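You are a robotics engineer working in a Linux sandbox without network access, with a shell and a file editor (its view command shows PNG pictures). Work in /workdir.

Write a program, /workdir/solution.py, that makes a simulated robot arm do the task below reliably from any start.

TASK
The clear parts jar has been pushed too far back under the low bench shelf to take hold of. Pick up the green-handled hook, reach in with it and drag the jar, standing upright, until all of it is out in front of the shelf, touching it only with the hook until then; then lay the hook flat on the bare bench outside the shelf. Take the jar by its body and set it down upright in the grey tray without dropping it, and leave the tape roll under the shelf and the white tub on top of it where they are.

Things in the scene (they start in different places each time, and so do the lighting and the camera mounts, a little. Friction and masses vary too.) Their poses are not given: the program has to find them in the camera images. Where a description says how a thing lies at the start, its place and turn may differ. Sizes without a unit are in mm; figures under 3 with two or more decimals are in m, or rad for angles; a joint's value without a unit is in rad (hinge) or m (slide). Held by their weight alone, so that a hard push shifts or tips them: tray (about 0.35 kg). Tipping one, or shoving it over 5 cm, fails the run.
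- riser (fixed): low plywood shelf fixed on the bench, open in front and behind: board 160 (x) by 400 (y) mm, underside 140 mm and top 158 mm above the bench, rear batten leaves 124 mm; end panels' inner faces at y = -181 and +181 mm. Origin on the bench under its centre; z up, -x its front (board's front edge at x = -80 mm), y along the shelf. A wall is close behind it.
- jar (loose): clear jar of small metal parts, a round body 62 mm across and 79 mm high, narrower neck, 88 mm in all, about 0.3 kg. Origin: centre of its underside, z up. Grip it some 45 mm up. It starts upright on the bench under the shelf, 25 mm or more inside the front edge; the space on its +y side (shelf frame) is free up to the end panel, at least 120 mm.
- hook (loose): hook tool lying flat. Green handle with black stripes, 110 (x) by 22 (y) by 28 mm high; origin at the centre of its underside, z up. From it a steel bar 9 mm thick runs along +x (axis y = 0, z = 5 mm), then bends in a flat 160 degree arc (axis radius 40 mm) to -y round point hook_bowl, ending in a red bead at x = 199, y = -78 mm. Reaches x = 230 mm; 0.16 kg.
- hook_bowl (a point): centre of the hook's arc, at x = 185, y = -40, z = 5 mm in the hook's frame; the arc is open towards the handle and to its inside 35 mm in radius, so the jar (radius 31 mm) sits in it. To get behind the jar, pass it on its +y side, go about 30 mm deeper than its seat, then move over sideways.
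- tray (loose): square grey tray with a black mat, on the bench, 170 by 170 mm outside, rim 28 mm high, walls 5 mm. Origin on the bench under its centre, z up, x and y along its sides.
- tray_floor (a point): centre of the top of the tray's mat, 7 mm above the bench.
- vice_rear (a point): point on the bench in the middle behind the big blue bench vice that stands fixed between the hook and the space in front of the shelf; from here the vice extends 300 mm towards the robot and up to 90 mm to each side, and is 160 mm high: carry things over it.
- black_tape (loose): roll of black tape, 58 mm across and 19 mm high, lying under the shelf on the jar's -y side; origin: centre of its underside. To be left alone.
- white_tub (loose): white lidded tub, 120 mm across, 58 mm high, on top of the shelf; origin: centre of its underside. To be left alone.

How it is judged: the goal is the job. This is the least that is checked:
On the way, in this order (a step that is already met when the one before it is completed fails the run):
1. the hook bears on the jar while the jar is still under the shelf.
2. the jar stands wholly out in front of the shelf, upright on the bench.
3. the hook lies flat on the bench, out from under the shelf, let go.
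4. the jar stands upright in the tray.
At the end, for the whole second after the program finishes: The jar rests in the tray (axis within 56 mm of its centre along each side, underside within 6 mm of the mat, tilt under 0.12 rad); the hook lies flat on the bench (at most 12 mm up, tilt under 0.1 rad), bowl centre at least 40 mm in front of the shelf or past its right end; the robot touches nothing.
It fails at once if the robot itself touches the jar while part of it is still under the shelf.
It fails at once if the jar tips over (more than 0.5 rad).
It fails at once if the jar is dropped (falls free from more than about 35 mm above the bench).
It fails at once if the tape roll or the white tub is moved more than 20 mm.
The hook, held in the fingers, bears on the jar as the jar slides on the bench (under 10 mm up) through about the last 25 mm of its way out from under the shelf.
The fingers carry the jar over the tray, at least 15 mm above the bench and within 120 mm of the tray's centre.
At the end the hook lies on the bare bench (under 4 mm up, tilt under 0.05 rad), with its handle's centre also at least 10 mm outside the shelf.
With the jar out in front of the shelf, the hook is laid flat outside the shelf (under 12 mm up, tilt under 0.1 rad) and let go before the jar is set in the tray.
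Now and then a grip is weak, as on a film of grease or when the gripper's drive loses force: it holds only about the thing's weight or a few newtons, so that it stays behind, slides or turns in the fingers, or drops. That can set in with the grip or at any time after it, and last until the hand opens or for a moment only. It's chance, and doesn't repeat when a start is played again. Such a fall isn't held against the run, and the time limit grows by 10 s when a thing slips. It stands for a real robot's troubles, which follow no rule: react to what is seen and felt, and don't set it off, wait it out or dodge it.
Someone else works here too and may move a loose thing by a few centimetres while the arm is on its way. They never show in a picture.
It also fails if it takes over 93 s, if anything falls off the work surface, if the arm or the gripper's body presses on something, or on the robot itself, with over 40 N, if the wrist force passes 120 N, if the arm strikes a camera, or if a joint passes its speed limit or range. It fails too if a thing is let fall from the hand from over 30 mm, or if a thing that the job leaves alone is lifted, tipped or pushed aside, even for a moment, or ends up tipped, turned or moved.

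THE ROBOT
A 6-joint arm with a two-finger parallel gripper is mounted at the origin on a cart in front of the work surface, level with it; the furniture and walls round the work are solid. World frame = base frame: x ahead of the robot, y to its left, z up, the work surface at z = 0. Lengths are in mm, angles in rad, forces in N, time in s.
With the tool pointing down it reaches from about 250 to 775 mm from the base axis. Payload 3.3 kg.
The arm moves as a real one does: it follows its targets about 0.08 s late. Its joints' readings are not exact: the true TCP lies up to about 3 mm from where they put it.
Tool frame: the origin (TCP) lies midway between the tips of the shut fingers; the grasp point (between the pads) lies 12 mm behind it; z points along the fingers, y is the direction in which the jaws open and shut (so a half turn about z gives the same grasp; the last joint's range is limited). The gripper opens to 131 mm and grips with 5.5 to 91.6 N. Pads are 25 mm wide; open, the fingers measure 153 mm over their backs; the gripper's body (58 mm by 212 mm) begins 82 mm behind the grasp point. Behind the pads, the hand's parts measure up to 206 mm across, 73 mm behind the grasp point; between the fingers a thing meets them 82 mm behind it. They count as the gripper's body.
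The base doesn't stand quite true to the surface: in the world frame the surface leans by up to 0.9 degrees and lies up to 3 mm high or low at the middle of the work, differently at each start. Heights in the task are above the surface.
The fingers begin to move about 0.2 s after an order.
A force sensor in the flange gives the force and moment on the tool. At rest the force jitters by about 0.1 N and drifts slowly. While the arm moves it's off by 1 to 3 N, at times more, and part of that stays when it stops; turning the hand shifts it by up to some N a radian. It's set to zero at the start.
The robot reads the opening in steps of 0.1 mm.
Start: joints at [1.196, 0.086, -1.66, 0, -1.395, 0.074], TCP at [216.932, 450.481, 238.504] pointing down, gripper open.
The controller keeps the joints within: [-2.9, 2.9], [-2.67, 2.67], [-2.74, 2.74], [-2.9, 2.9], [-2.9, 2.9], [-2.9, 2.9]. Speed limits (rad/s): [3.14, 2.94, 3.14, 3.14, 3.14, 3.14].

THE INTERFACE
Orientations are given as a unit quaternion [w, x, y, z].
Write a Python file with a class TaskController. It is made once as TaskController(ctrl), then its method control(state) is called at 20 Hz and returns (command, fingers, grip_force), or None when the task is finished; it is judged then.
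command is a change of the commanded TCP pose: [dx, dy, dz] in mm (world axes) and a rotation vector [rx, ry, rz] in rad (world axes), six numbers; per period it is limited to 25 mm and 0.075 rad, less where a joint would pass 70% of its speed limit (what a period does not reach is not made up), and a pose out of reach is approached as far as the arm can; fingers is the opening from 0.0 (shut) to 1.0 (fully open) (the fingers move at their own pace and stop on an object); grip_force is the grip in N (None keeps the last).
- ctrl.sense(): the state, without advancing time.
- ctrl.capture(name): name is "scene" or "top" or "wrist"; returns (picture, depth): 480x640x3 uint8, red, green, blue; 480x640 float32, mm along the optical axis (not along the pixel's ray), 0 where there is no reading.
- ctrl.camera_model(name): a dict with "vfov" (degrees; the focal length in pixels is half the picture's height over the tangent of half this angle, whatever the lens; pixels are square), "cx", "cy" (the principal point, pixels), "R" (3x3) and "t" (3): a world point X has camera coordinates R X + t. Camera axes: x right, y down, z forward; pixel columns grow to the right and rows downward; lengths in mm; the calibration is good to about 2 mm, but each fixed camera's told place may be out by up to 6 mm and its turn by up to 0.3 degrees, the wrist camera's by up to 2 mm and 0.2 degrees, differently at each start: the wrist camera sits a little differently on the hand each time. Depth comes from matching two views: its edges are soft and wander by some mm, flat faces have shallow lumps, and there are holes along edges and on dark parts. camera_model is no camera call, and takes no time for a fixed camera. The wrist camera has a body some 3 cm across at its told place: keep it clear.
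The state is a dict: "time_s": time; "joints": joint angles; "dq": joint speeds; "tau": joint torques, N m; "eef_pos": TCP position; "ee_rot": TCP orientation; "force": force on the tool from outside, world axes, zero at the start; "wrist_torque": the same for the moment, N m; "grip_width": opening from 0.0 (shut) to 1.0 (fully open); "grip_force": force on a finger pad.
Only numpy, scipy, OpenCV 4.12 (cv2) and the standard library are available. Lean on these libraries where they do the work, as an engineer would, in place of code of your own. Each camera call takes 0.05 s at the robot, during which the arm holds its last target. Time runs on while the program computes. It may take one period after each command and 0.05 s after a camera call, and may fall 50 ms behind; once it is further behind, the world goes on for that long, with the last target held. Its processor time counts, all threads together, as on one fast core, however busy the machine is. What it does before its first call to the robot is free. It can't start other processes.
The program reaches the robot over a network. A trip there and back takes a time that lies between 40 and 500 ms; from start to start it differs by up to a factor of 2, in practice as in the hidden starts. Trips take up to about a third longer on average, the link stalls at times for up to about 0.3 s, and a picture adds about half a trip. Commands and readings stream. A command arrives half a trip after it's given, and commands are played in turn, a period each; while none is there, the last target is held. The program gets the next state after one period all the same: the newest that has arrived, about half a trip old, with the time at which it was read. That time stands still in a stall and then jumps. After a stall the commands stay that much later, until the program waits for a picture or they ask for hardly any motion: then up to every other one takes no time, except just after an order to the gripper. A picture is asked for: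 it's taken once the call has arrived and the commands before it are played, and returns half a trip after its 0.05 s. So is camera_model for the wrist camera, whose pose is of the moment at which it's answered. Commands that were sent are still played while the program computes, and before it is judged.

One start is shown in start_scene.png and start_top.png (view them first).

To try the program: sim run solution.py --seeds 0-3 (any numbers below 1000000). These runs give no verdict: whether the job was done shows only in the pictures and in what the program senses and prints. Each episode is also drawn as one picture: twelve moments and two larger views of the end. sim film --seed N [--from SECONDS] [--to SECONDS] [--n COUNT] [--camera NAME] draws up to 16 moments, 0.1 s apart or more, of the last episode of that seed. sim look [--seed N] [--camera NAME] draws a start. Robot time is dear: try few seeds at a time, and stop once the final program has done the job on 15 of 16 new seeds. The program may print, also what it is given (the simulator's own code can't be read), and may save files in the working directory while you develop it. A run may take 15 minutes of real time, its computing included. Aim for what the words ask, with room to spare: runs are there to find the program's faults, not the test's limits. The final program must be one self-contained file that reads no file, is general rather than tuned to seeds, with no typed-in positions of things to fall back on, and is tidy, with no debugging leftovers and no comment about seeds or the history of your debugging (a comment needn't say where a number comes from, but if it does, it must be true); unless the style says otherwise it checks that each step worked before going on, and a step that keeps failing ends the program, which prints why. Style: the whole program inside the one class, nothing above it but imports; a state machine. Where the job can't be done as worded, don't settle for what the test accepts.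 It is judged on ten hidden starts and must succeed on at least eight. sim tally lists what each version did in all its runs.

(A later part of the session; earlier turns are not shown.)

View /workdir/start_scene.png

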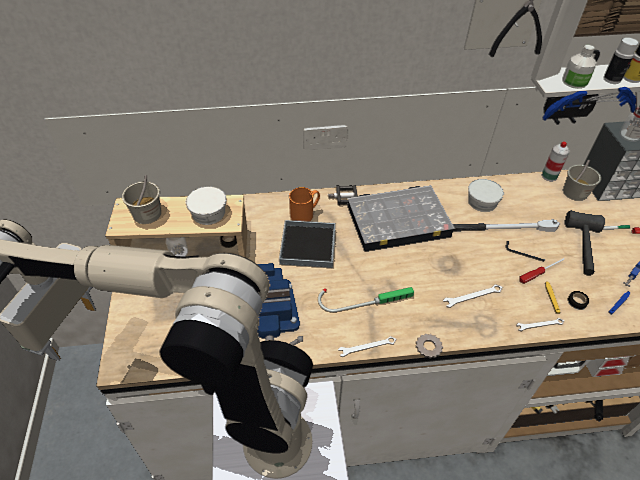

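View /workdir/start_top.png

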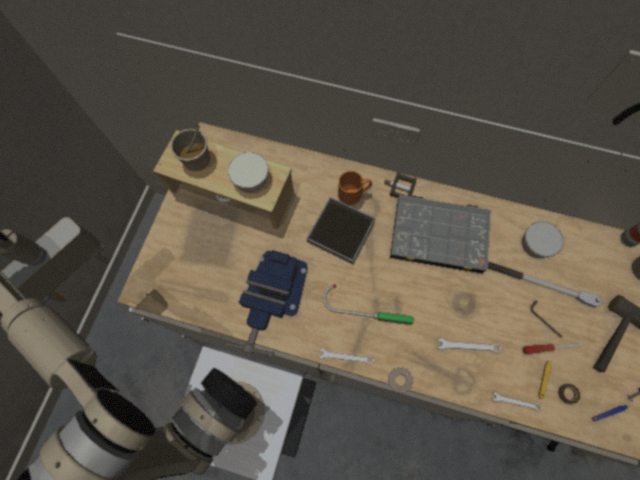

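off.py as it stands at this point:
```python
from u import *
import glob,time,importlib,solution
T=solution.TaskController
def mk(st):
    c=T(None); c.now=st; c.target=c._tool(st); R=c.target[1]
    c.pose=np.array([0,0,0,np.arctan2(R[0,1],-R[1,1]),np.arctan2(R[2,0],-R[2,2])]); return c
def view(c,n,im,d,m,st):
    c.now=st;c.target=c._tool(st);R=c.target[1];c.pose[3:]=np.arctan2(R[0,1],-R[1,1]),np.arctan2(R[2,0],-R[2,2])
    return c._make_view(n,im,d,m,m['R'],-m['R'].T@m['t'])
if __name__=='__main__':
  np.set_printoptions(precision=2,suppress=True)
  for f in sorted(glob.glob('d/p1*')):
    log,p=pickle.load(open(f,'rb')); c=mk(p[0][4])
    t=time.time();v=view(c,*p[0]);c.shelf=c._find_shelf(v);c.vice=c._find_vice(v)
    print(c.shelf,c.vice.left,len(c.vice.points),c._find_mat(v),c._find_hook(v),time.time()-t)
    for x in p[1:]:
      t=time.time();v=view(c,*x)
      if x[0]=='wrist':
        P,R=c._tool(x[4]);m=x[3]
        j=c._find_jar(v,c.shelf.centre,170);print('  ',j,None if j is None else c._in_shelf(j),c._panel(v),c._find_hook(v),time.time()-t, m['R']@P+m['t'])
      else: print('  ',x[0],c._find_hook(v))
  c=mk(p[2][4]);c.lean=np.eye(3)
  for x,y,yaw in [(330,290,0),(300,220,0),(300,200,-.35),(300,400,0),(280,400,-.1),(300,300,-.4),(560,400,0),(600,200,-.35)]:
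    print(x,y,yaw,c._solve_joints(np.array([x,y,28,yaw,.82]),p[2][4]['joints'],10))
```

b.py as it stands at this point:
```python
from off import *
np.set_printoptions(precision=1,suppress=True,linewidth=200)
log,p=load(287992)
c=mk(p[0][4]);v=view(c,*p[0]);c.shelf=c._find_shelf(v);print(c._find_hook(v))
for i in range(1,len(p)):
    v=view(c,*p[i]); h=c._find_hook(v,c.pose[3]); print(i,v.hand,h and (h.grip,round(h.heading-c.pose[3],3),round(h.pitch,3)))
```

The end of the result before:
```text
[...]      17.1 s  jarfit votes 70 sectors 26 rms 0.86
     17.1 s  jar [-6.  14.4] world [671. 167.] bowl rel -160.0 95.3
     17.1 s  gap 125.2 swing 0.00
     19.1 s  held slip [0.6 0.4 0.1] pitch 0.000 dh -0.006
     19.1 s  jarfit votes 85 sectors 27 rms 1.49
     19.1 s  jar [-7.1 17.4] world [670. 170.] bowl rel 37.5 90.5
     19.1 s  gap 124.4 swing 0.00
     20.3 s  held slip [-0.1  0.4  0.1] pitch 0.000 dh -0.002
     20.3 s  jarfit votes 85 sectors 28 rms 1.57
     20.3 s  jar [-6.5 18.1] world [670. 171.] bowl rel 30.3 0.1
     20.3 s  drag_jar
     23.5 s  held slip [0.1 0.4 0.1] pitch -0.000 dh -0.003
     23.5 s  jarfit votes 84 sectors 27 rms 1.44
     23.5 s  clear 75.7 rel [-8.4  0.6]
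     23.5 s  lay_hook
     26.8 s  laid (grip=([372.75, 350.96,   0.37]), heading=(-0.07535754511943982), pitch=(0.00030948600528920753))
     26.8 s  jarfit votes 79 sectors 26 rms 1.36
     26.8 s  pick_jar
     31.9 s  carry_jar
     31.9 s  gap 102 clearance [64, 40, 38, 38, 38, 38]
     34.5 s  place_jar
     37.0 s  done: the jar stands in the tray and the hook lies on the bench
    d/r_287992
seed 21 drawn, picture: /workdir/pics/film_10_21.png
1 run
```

```bash
cd /workdir; rm d/r_287992.pkl.x 2>/dev/null; cat > b.py <<'E'
from off import *
log,p=load(287992)
sheet(p,[8,9,10,11,12,13,14,15,16],cols=6,z=True)
E
python3 b.py
```

View /workdir/m.png

View /workdir/pics/film_10_21.png

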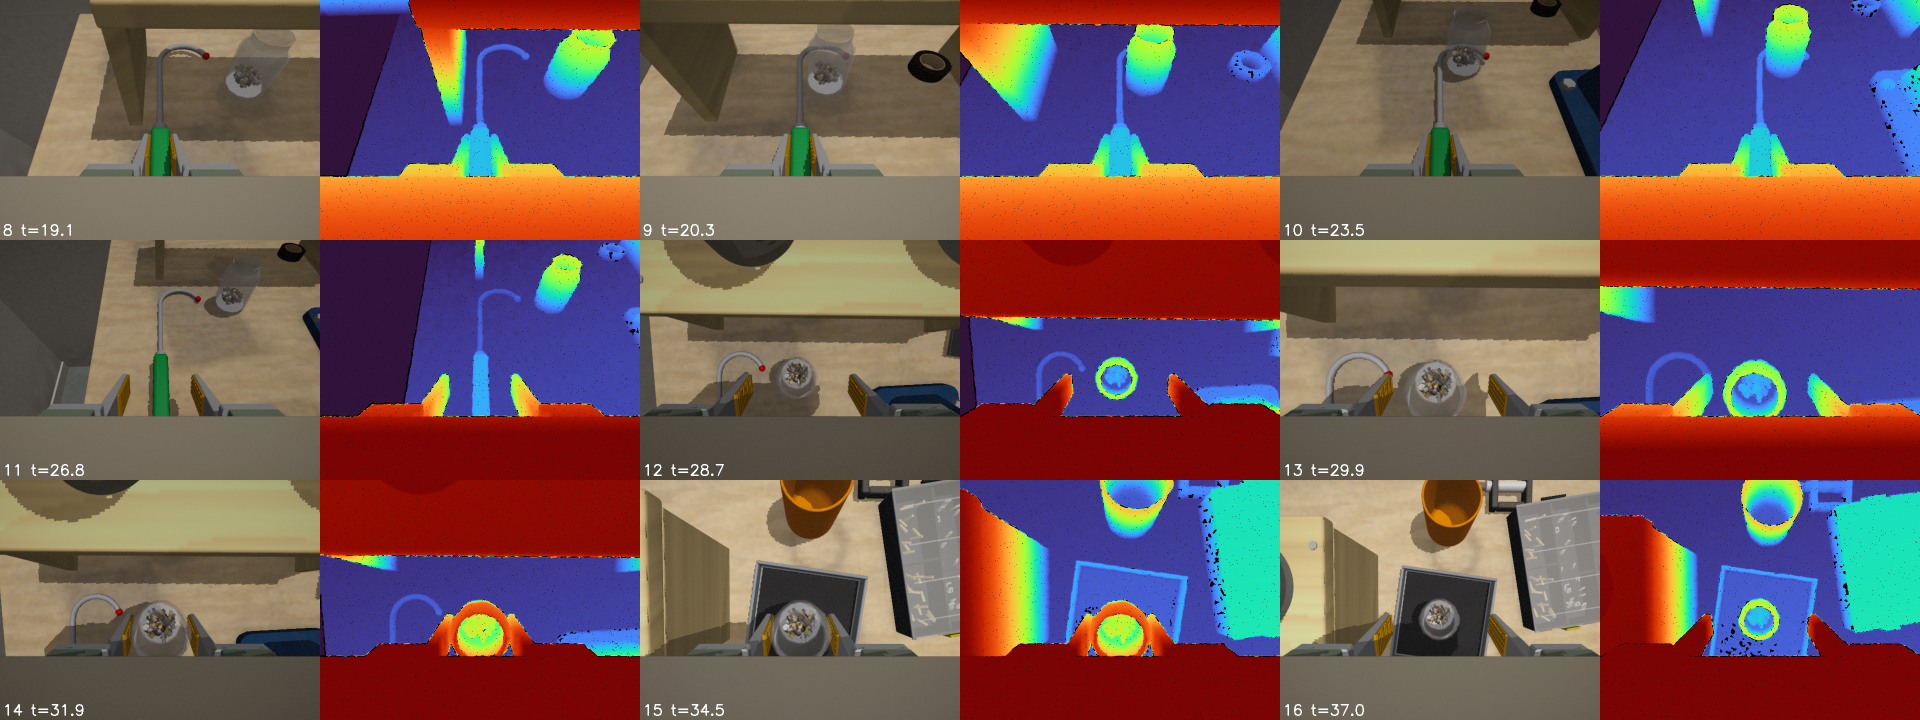

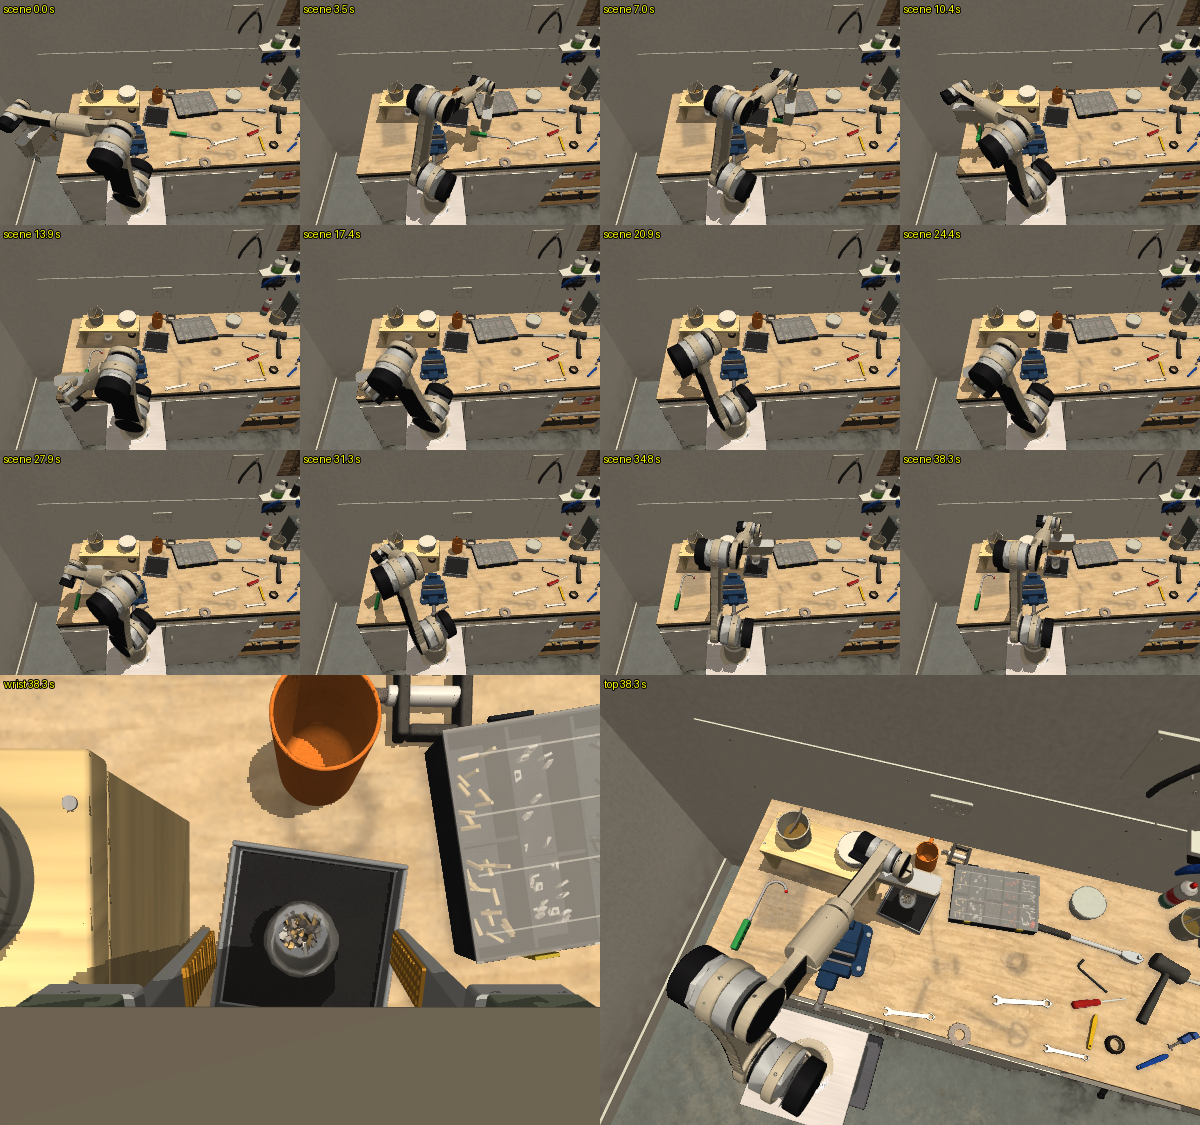

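```bash
cd /workdir; cat > b.py <<'E'
from off import *
np.set_printoptions(precision=1,suppress=True,linewidth=200)
log,p=load(287992)
c=mk(p[0][4]);v=view(c,*p[0]);c.shelf=c._find_shelf(v)
ims=[]
for i in (10,11,12,13,14,15,16):
    v=view(c,*p[i]); near=np.array([515,181]) if i<15 else v.hand[:2]
    q=c._layer(v,3,150); q=q[np.linalg.norm(q[:,:2]-near,axis=1)<42]
    top=np.percentile(q[:,2],99); r=q[q[:,2]>top-3]
    s=np.linalg.lstsq(np.c_[2*r[:,:2]-2*near,np.ones(len(r))],((r[:,:2]-near)**2).sum(1),rcond=None)[0]; ctr=near+s[:2]
    print(i,v.hand,top,np.median(r[:,2]),ctr,np.sqrt(s[2]+s[:2]@s[:2]),len(r),c._find_jar(v,near,60))
    I=np.zeros((600,250,3),np.uint8); rr=np.linalg.norm(q[:,:2]-ctr,axis=1)
    I[np.clip(599-((q[:,2]-top+88)*6).astype(int),0,599),np.clip((rr*6).astype(int),0,249)]=255; I[::60,::4]=(0,0,255);I[::4,::60]=(0,0,255); ims.append(I)
cv2.imwrite('m.png',np.hstack(ims))
for st,pose,o,t in log[::2]:
  if 29.8<st['time_s']<37: print(st['time_s'],round(o),round(st['grip_width']*131,1),round(st['grip_force'],1),st['force'],pose)
E
python3 b.py
```

View /workdir/m.png

```text
 23.5 s  jarfit votes 82 sectors 28 rms 1.38
10 [366.6 251.2  29.1  -0.1   0.8] 86.683014 85.32266 [522.1 200.7] 22.359572296311892 690 [522.9 200.2]
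 26.8 s  jarfit votes 80 sectors 25 rms 1.39
11 [326.  354.8  67.6  -0.1   0.8] 86.513664 85.168236 [521.7 199.5] 22.414912447922557 507 [522.1 199. ]
 28.7 s  jarfit votes 61 sectors 29 rms 1.75
12 [519.9 200.  127.8  -0.1   0.2] 85.57209 84.07328 [521.5 205.6] 22.511505471060136 117 [517.4 205.6]
 29.9 s  jarfit votes 82 sectors 33 rms 1.84
13 [521.3 198.7  43.   -0.1   0.2] 84.89906 84.2437 [521.8 204.7] 22.051032827722814 160 [520.1 207.9]
 31.9 s  jarfit votes 69 sectors 24 rms 2.08
14 [523.2 199.5 102.7  -0.1   0.2] 143.00598 141.801 [522.  200.5] 22.146078597867785 265 [526.8 201. ]
 34.5 s  jarfit votes 64 sectors 24 rms 1.97
15 [ 613.9 -163.8   97.8   -0.1    0.2] 137.92244 137.09558 [ 613.  -162.6] 22.079715105773406 312 [ 616.8 -162.5]
 37.0 s  jarfit votes 45 sectors 15 rms 2.73
16 [ 613.7 -165.   141.3   -0.1    0.2] 91.986755 91.07671 [ 612.4 -162.8] 22.479106380669922 153 None
30.0167 110 110.0 0.0 [ 0.6 -0.9  0.1] [522.1 199.1  44.9  -0.1   0.2]
30.1167 110 110.0 0.0 [ 0.6 -1.3 -0.1] [522.1 199.1  45.   -0.1   0.2]
30.2167 76 110.0 0.0 [ 0.5 -0.8  0.1] [522.1 199.1  45.   -0.1   0.2]
30.3167 76 110.0 0.0 [ 0.6 -1.  -0.1] [522.1 199.1  45.   -0.1   0.2]
30.4167 70 110.0 0.0 [ 0.6 -1.   0.2] [522.1 199.1  45.   -0.1   0.2]
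30.5167 64 104.9 0.0 [ 0.7 -1.1  0.3] [522.1 199.1  45.   -0.1   0.2]
30.6167 58 84.8 0.0 [ 0.5 -1.1  0.1] [522.1 199.1  45.   -0.1   0.2]
30.7 52 73.7 0.0 [ 0.6 -0.9  0.2] [522.1 199.1  45.   -0.1   0.2]
30.8083 0 66.2 0.1 [ 0.8 -1.  -0.3] [522.1 199.1  45.   -0.1   0.2]
30.9083 0 60.6 50.1 [ 1.  -0.7 -1.7] [522.1 199.1  45.8  -0.1   0.2]
31.0167 0 60.6 50.0 [ 0.9 -1.2 -2. ] [522.1 199.1  54.   -0.1   0.2]
31.1167 0 60.6 50.0 [ 0.3 -0.7 -4. ] [522.1 199.1  66.   -0.1   0.2]
31.2083 0 60.6 50.0 [-0.8 -1.7 -4.5] [522.1 199.1  78.   -0.1   0.2]
31.3083 0 60.6 50.0 [ 1.  -1.5 -2.1] [522.1 199.1  90.   -0.1   0.2]
31.4083 0 60.6 50.0 [ 0.4 -1.2 -2.4] [522.1 199.1  98.7  -0.1   0.2]
31.5167 0 60.6 50.0 [ 0.2 -1.5 -1.8] [522.1 199.1 100.   -0.1   0.2]
31.6083 0 60.6 50.0 [ 0.4 -0.9 -1.5] [522.1 199.1 100.   -0.1   0.2]
31.7083 0 60.6 50.0 [ 0.5 -1.1 -2.3] [522.1 199.1 100.   -0.1   0.2]
31.95 0 60.6 50.0 [ 0.4 -1.3 -2.7] [525.  196.2 100.4  -0.1   0.2]
32.05 0 60.6 50.0 [-0.3  0.3 -2.3] [535.9 185.  100.2  -0.1   0.2]
32.1417 0 60.6 50.0 [-2.   1.3 -2.7] [543.9 168.6 100.   -0.1   0.2]
32.25 0 60.6 50.0 [ 1.2  0.9 -3. ] [544.1 149.2 100.   -0.1   0.2]
32.3417 0 60.6 50.0 [ 0.  -0.2 -3.9] [542.6 129.3 100.   -0.1   0.2]
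32.4417 0 60.6 50.0 [ 0.9 -1.4 -2.8] [541.2 109.3 100.   -0.1   0.2]
32.5417 0 60.6 50.0 [-0.6  0.1 -3.2] [539.7  89.4 100.   -0.1   0.2]
32.65 0 60.6 50.0 [ 2.1 -0.  -2.5] [538.3  69.4 100.   -0.1   0.2]
32.75 0 60.6 50.0 [ 0.9 -1.3 -2.4] [536.9  49.5 100.   -0.1   0.2]
32.85 0 60.6 50.0 [ 0.6 -0.8 -3.1] [535.4  29.5 100.   -0.1   0.2]
32.95 0 60.6 50.0 [ 0.7 -0.1 -2. ] [534.    9.6 100.   -0.1   0.2]
33.0417 0 60.6 50.0 [ 1.9 -0.9 -2.6] [532.5 -10.4 100.   -0.1   0.2]
33.1417 0 60.6 50.0 [ 0.1 -0.9 -0.7] [531.1 -30.3 100.   -0.1   0.2]
33.25 0 60.6 50.0 [ 1.3  0.8 -3.4] [529.7 -50.2 100.   -0.1   0.2]
33.35 0 60.6 50.0 [ 1.3 -0.7 -2.5] [528.2 -70.2 100.   -0.1   0.2]
33.4417 0 60.6 50.0 [ 0.4 -1.2 -2.1] [528.3 -89.5 100.   -0.1   0.2]
33.5417 0 60.6 50.0 [-1.2 -0.9 -2.4] [ 536.9 -104.9  100.    -0.1    0.2]
33.65 0 60.6 50.0 [-0.4 -2.2 -2.4] [ 552.2 -117.4  100.    -0.1    0.2]
33.75 0 60.6 50.0 [ 0.4 -2.8 -2.5] [ 568.  -129.7  100.    -0.1    0.2]
33.8417 0 60.6 50.0 [-0.2 -0.6 -1.9] [ 583.8 -141.9  100.    -0.1    0.2]
33.9417 0 60.6 50.0 [ 0.2 -0.9 -2.3] [ 599.5 -154.   100.    -0.1    0.2]
34.05 0 60.6 50.0 [ 0.3  0.8 -2.6] [ 610.8 -162.8  100.    -0.1    0.2]
34.1417 0 60.6 50.0 [ 1.2 -0.9 -3.3] [ 613.4 -164.8  100.    -0.1    0.2]
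34.25 0 60.6 50.0 [ 2.1 -2.7 -2.8] [ 613.4 -164.8  100.    -0.1    0.2]
34.35 0 60.6 50.0 [ 0.7 -1.5 -2.7] [ 613.4 -164.8  100.    -0.1    0.2]
34.5667 0 60.6 50.0 [ 0.5 -1.3 -2.4] [ 613.7 -164.7   96.7   -0.1    0.2]
34.675 0 60.6 50.0 [ 1.2 -1.  -2. ] [ 613.7 -164.7   91.1   -0.1    0.2]
34.775 0 60.6 50.0 [ 0.3 -1.  -2.3] [ 613.7 -164.7   85.1   -0.1    0.2]
34.8667 0 60.6 50.0 [-0.1 -0.8 -1.5] [ 613.7 -164.7   79.1   -0.1    0.2]
34.975 0 60.6 50.0 [ 0.1 -0.9 -1.3] [ 613.7 -164.7   73.1   -0.1    0.2]
35.075 0 60.6 50.0 [ 0.2 -1.6 -2.4] [ 613.7 -164.7   67.1   -0.1    0.2]
35.1667 0 60.6 50.0 [ 0.6 -1.4 -1.8] [ 613.7 -164.7   61.1   -0.1    0.2]
35.275 0 60.6 50.0 [ 1.1 -1.1 -1.7] [ 613.7 -164.7   55.4   -0.1    0.2]
35.375 0 60.6 50.0 [ 0.8 -0.6 -2. ] [ 613.7 -164.7   53.1   -0.1    0.2]
35.4667 110 60.6 50.0 [ 0.1 -1.6 -2.7] [ 613.7 -164.7   53.    -0.1    0.2]
35.5667 110 60.6 50.0 [ 0.2 -1.1 -2.8] [ 613.7 -164.7   53.    -0.1    0.2]
35.6667 110 60.6 50.0 [ 0.4 -1.  -2.1] [ 613.7 -164.7   53.    -0.1    0.2]
35.7667 110 64.4 0.0 [ 0.5 -1.1  1.2] [ 613.7 -164.7   53.    -0.1    0.2]
35.875 110 85.9 0.0 [ 0.4 -1.1  0.5] [ 613.7 -164.7   53.    -0.1    0.2]
35.975 110 105.6 0.0 [ 0.4 -0.8  0.8] [ 613.7 -164.7   53.5   -0.1    0.2]
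36.0667 110 109.3 0.0 [ 0.5 -1.1  0.5] [ 613.7 -164.7   60.2   -0.1    0.2]
36.1667 110 110.0 0.0 [ 0.4 -1.1 -0.4] [ 613.7 -164.7   78.5   -0.1    0.2]
36.275 110 110.0 0.0 [-0.2 -0.9 -1.3] [ 613.7 -164.7  103.    -0.1    0.2]
36.3667 110 110.0 0.0 [-0.3 -0.7 -1.4] [ 613.7 -164.7  125.3   -0.1    0.2]
36.4667 110 110.0 0.0 [-0.8 -0.2  2.3] [ 613.7 -164.7  137.6   -0.1    0.2]
36.5667 110 110.0 0.0 [ 0.4 -0.7  2.8] [ 613.7 -164.7  140.    -0.1    0.2]
36.6667 110 110.0 0.0 [-0.5 -0.5  2.6] [ 613.7 -164.7  140.    -0.1    0.2]
36.775 110 110.0 0.0 [ 0.6 -1.3  0.1] [ 613.7 -164.7  140.    -0.1    0.2]
```

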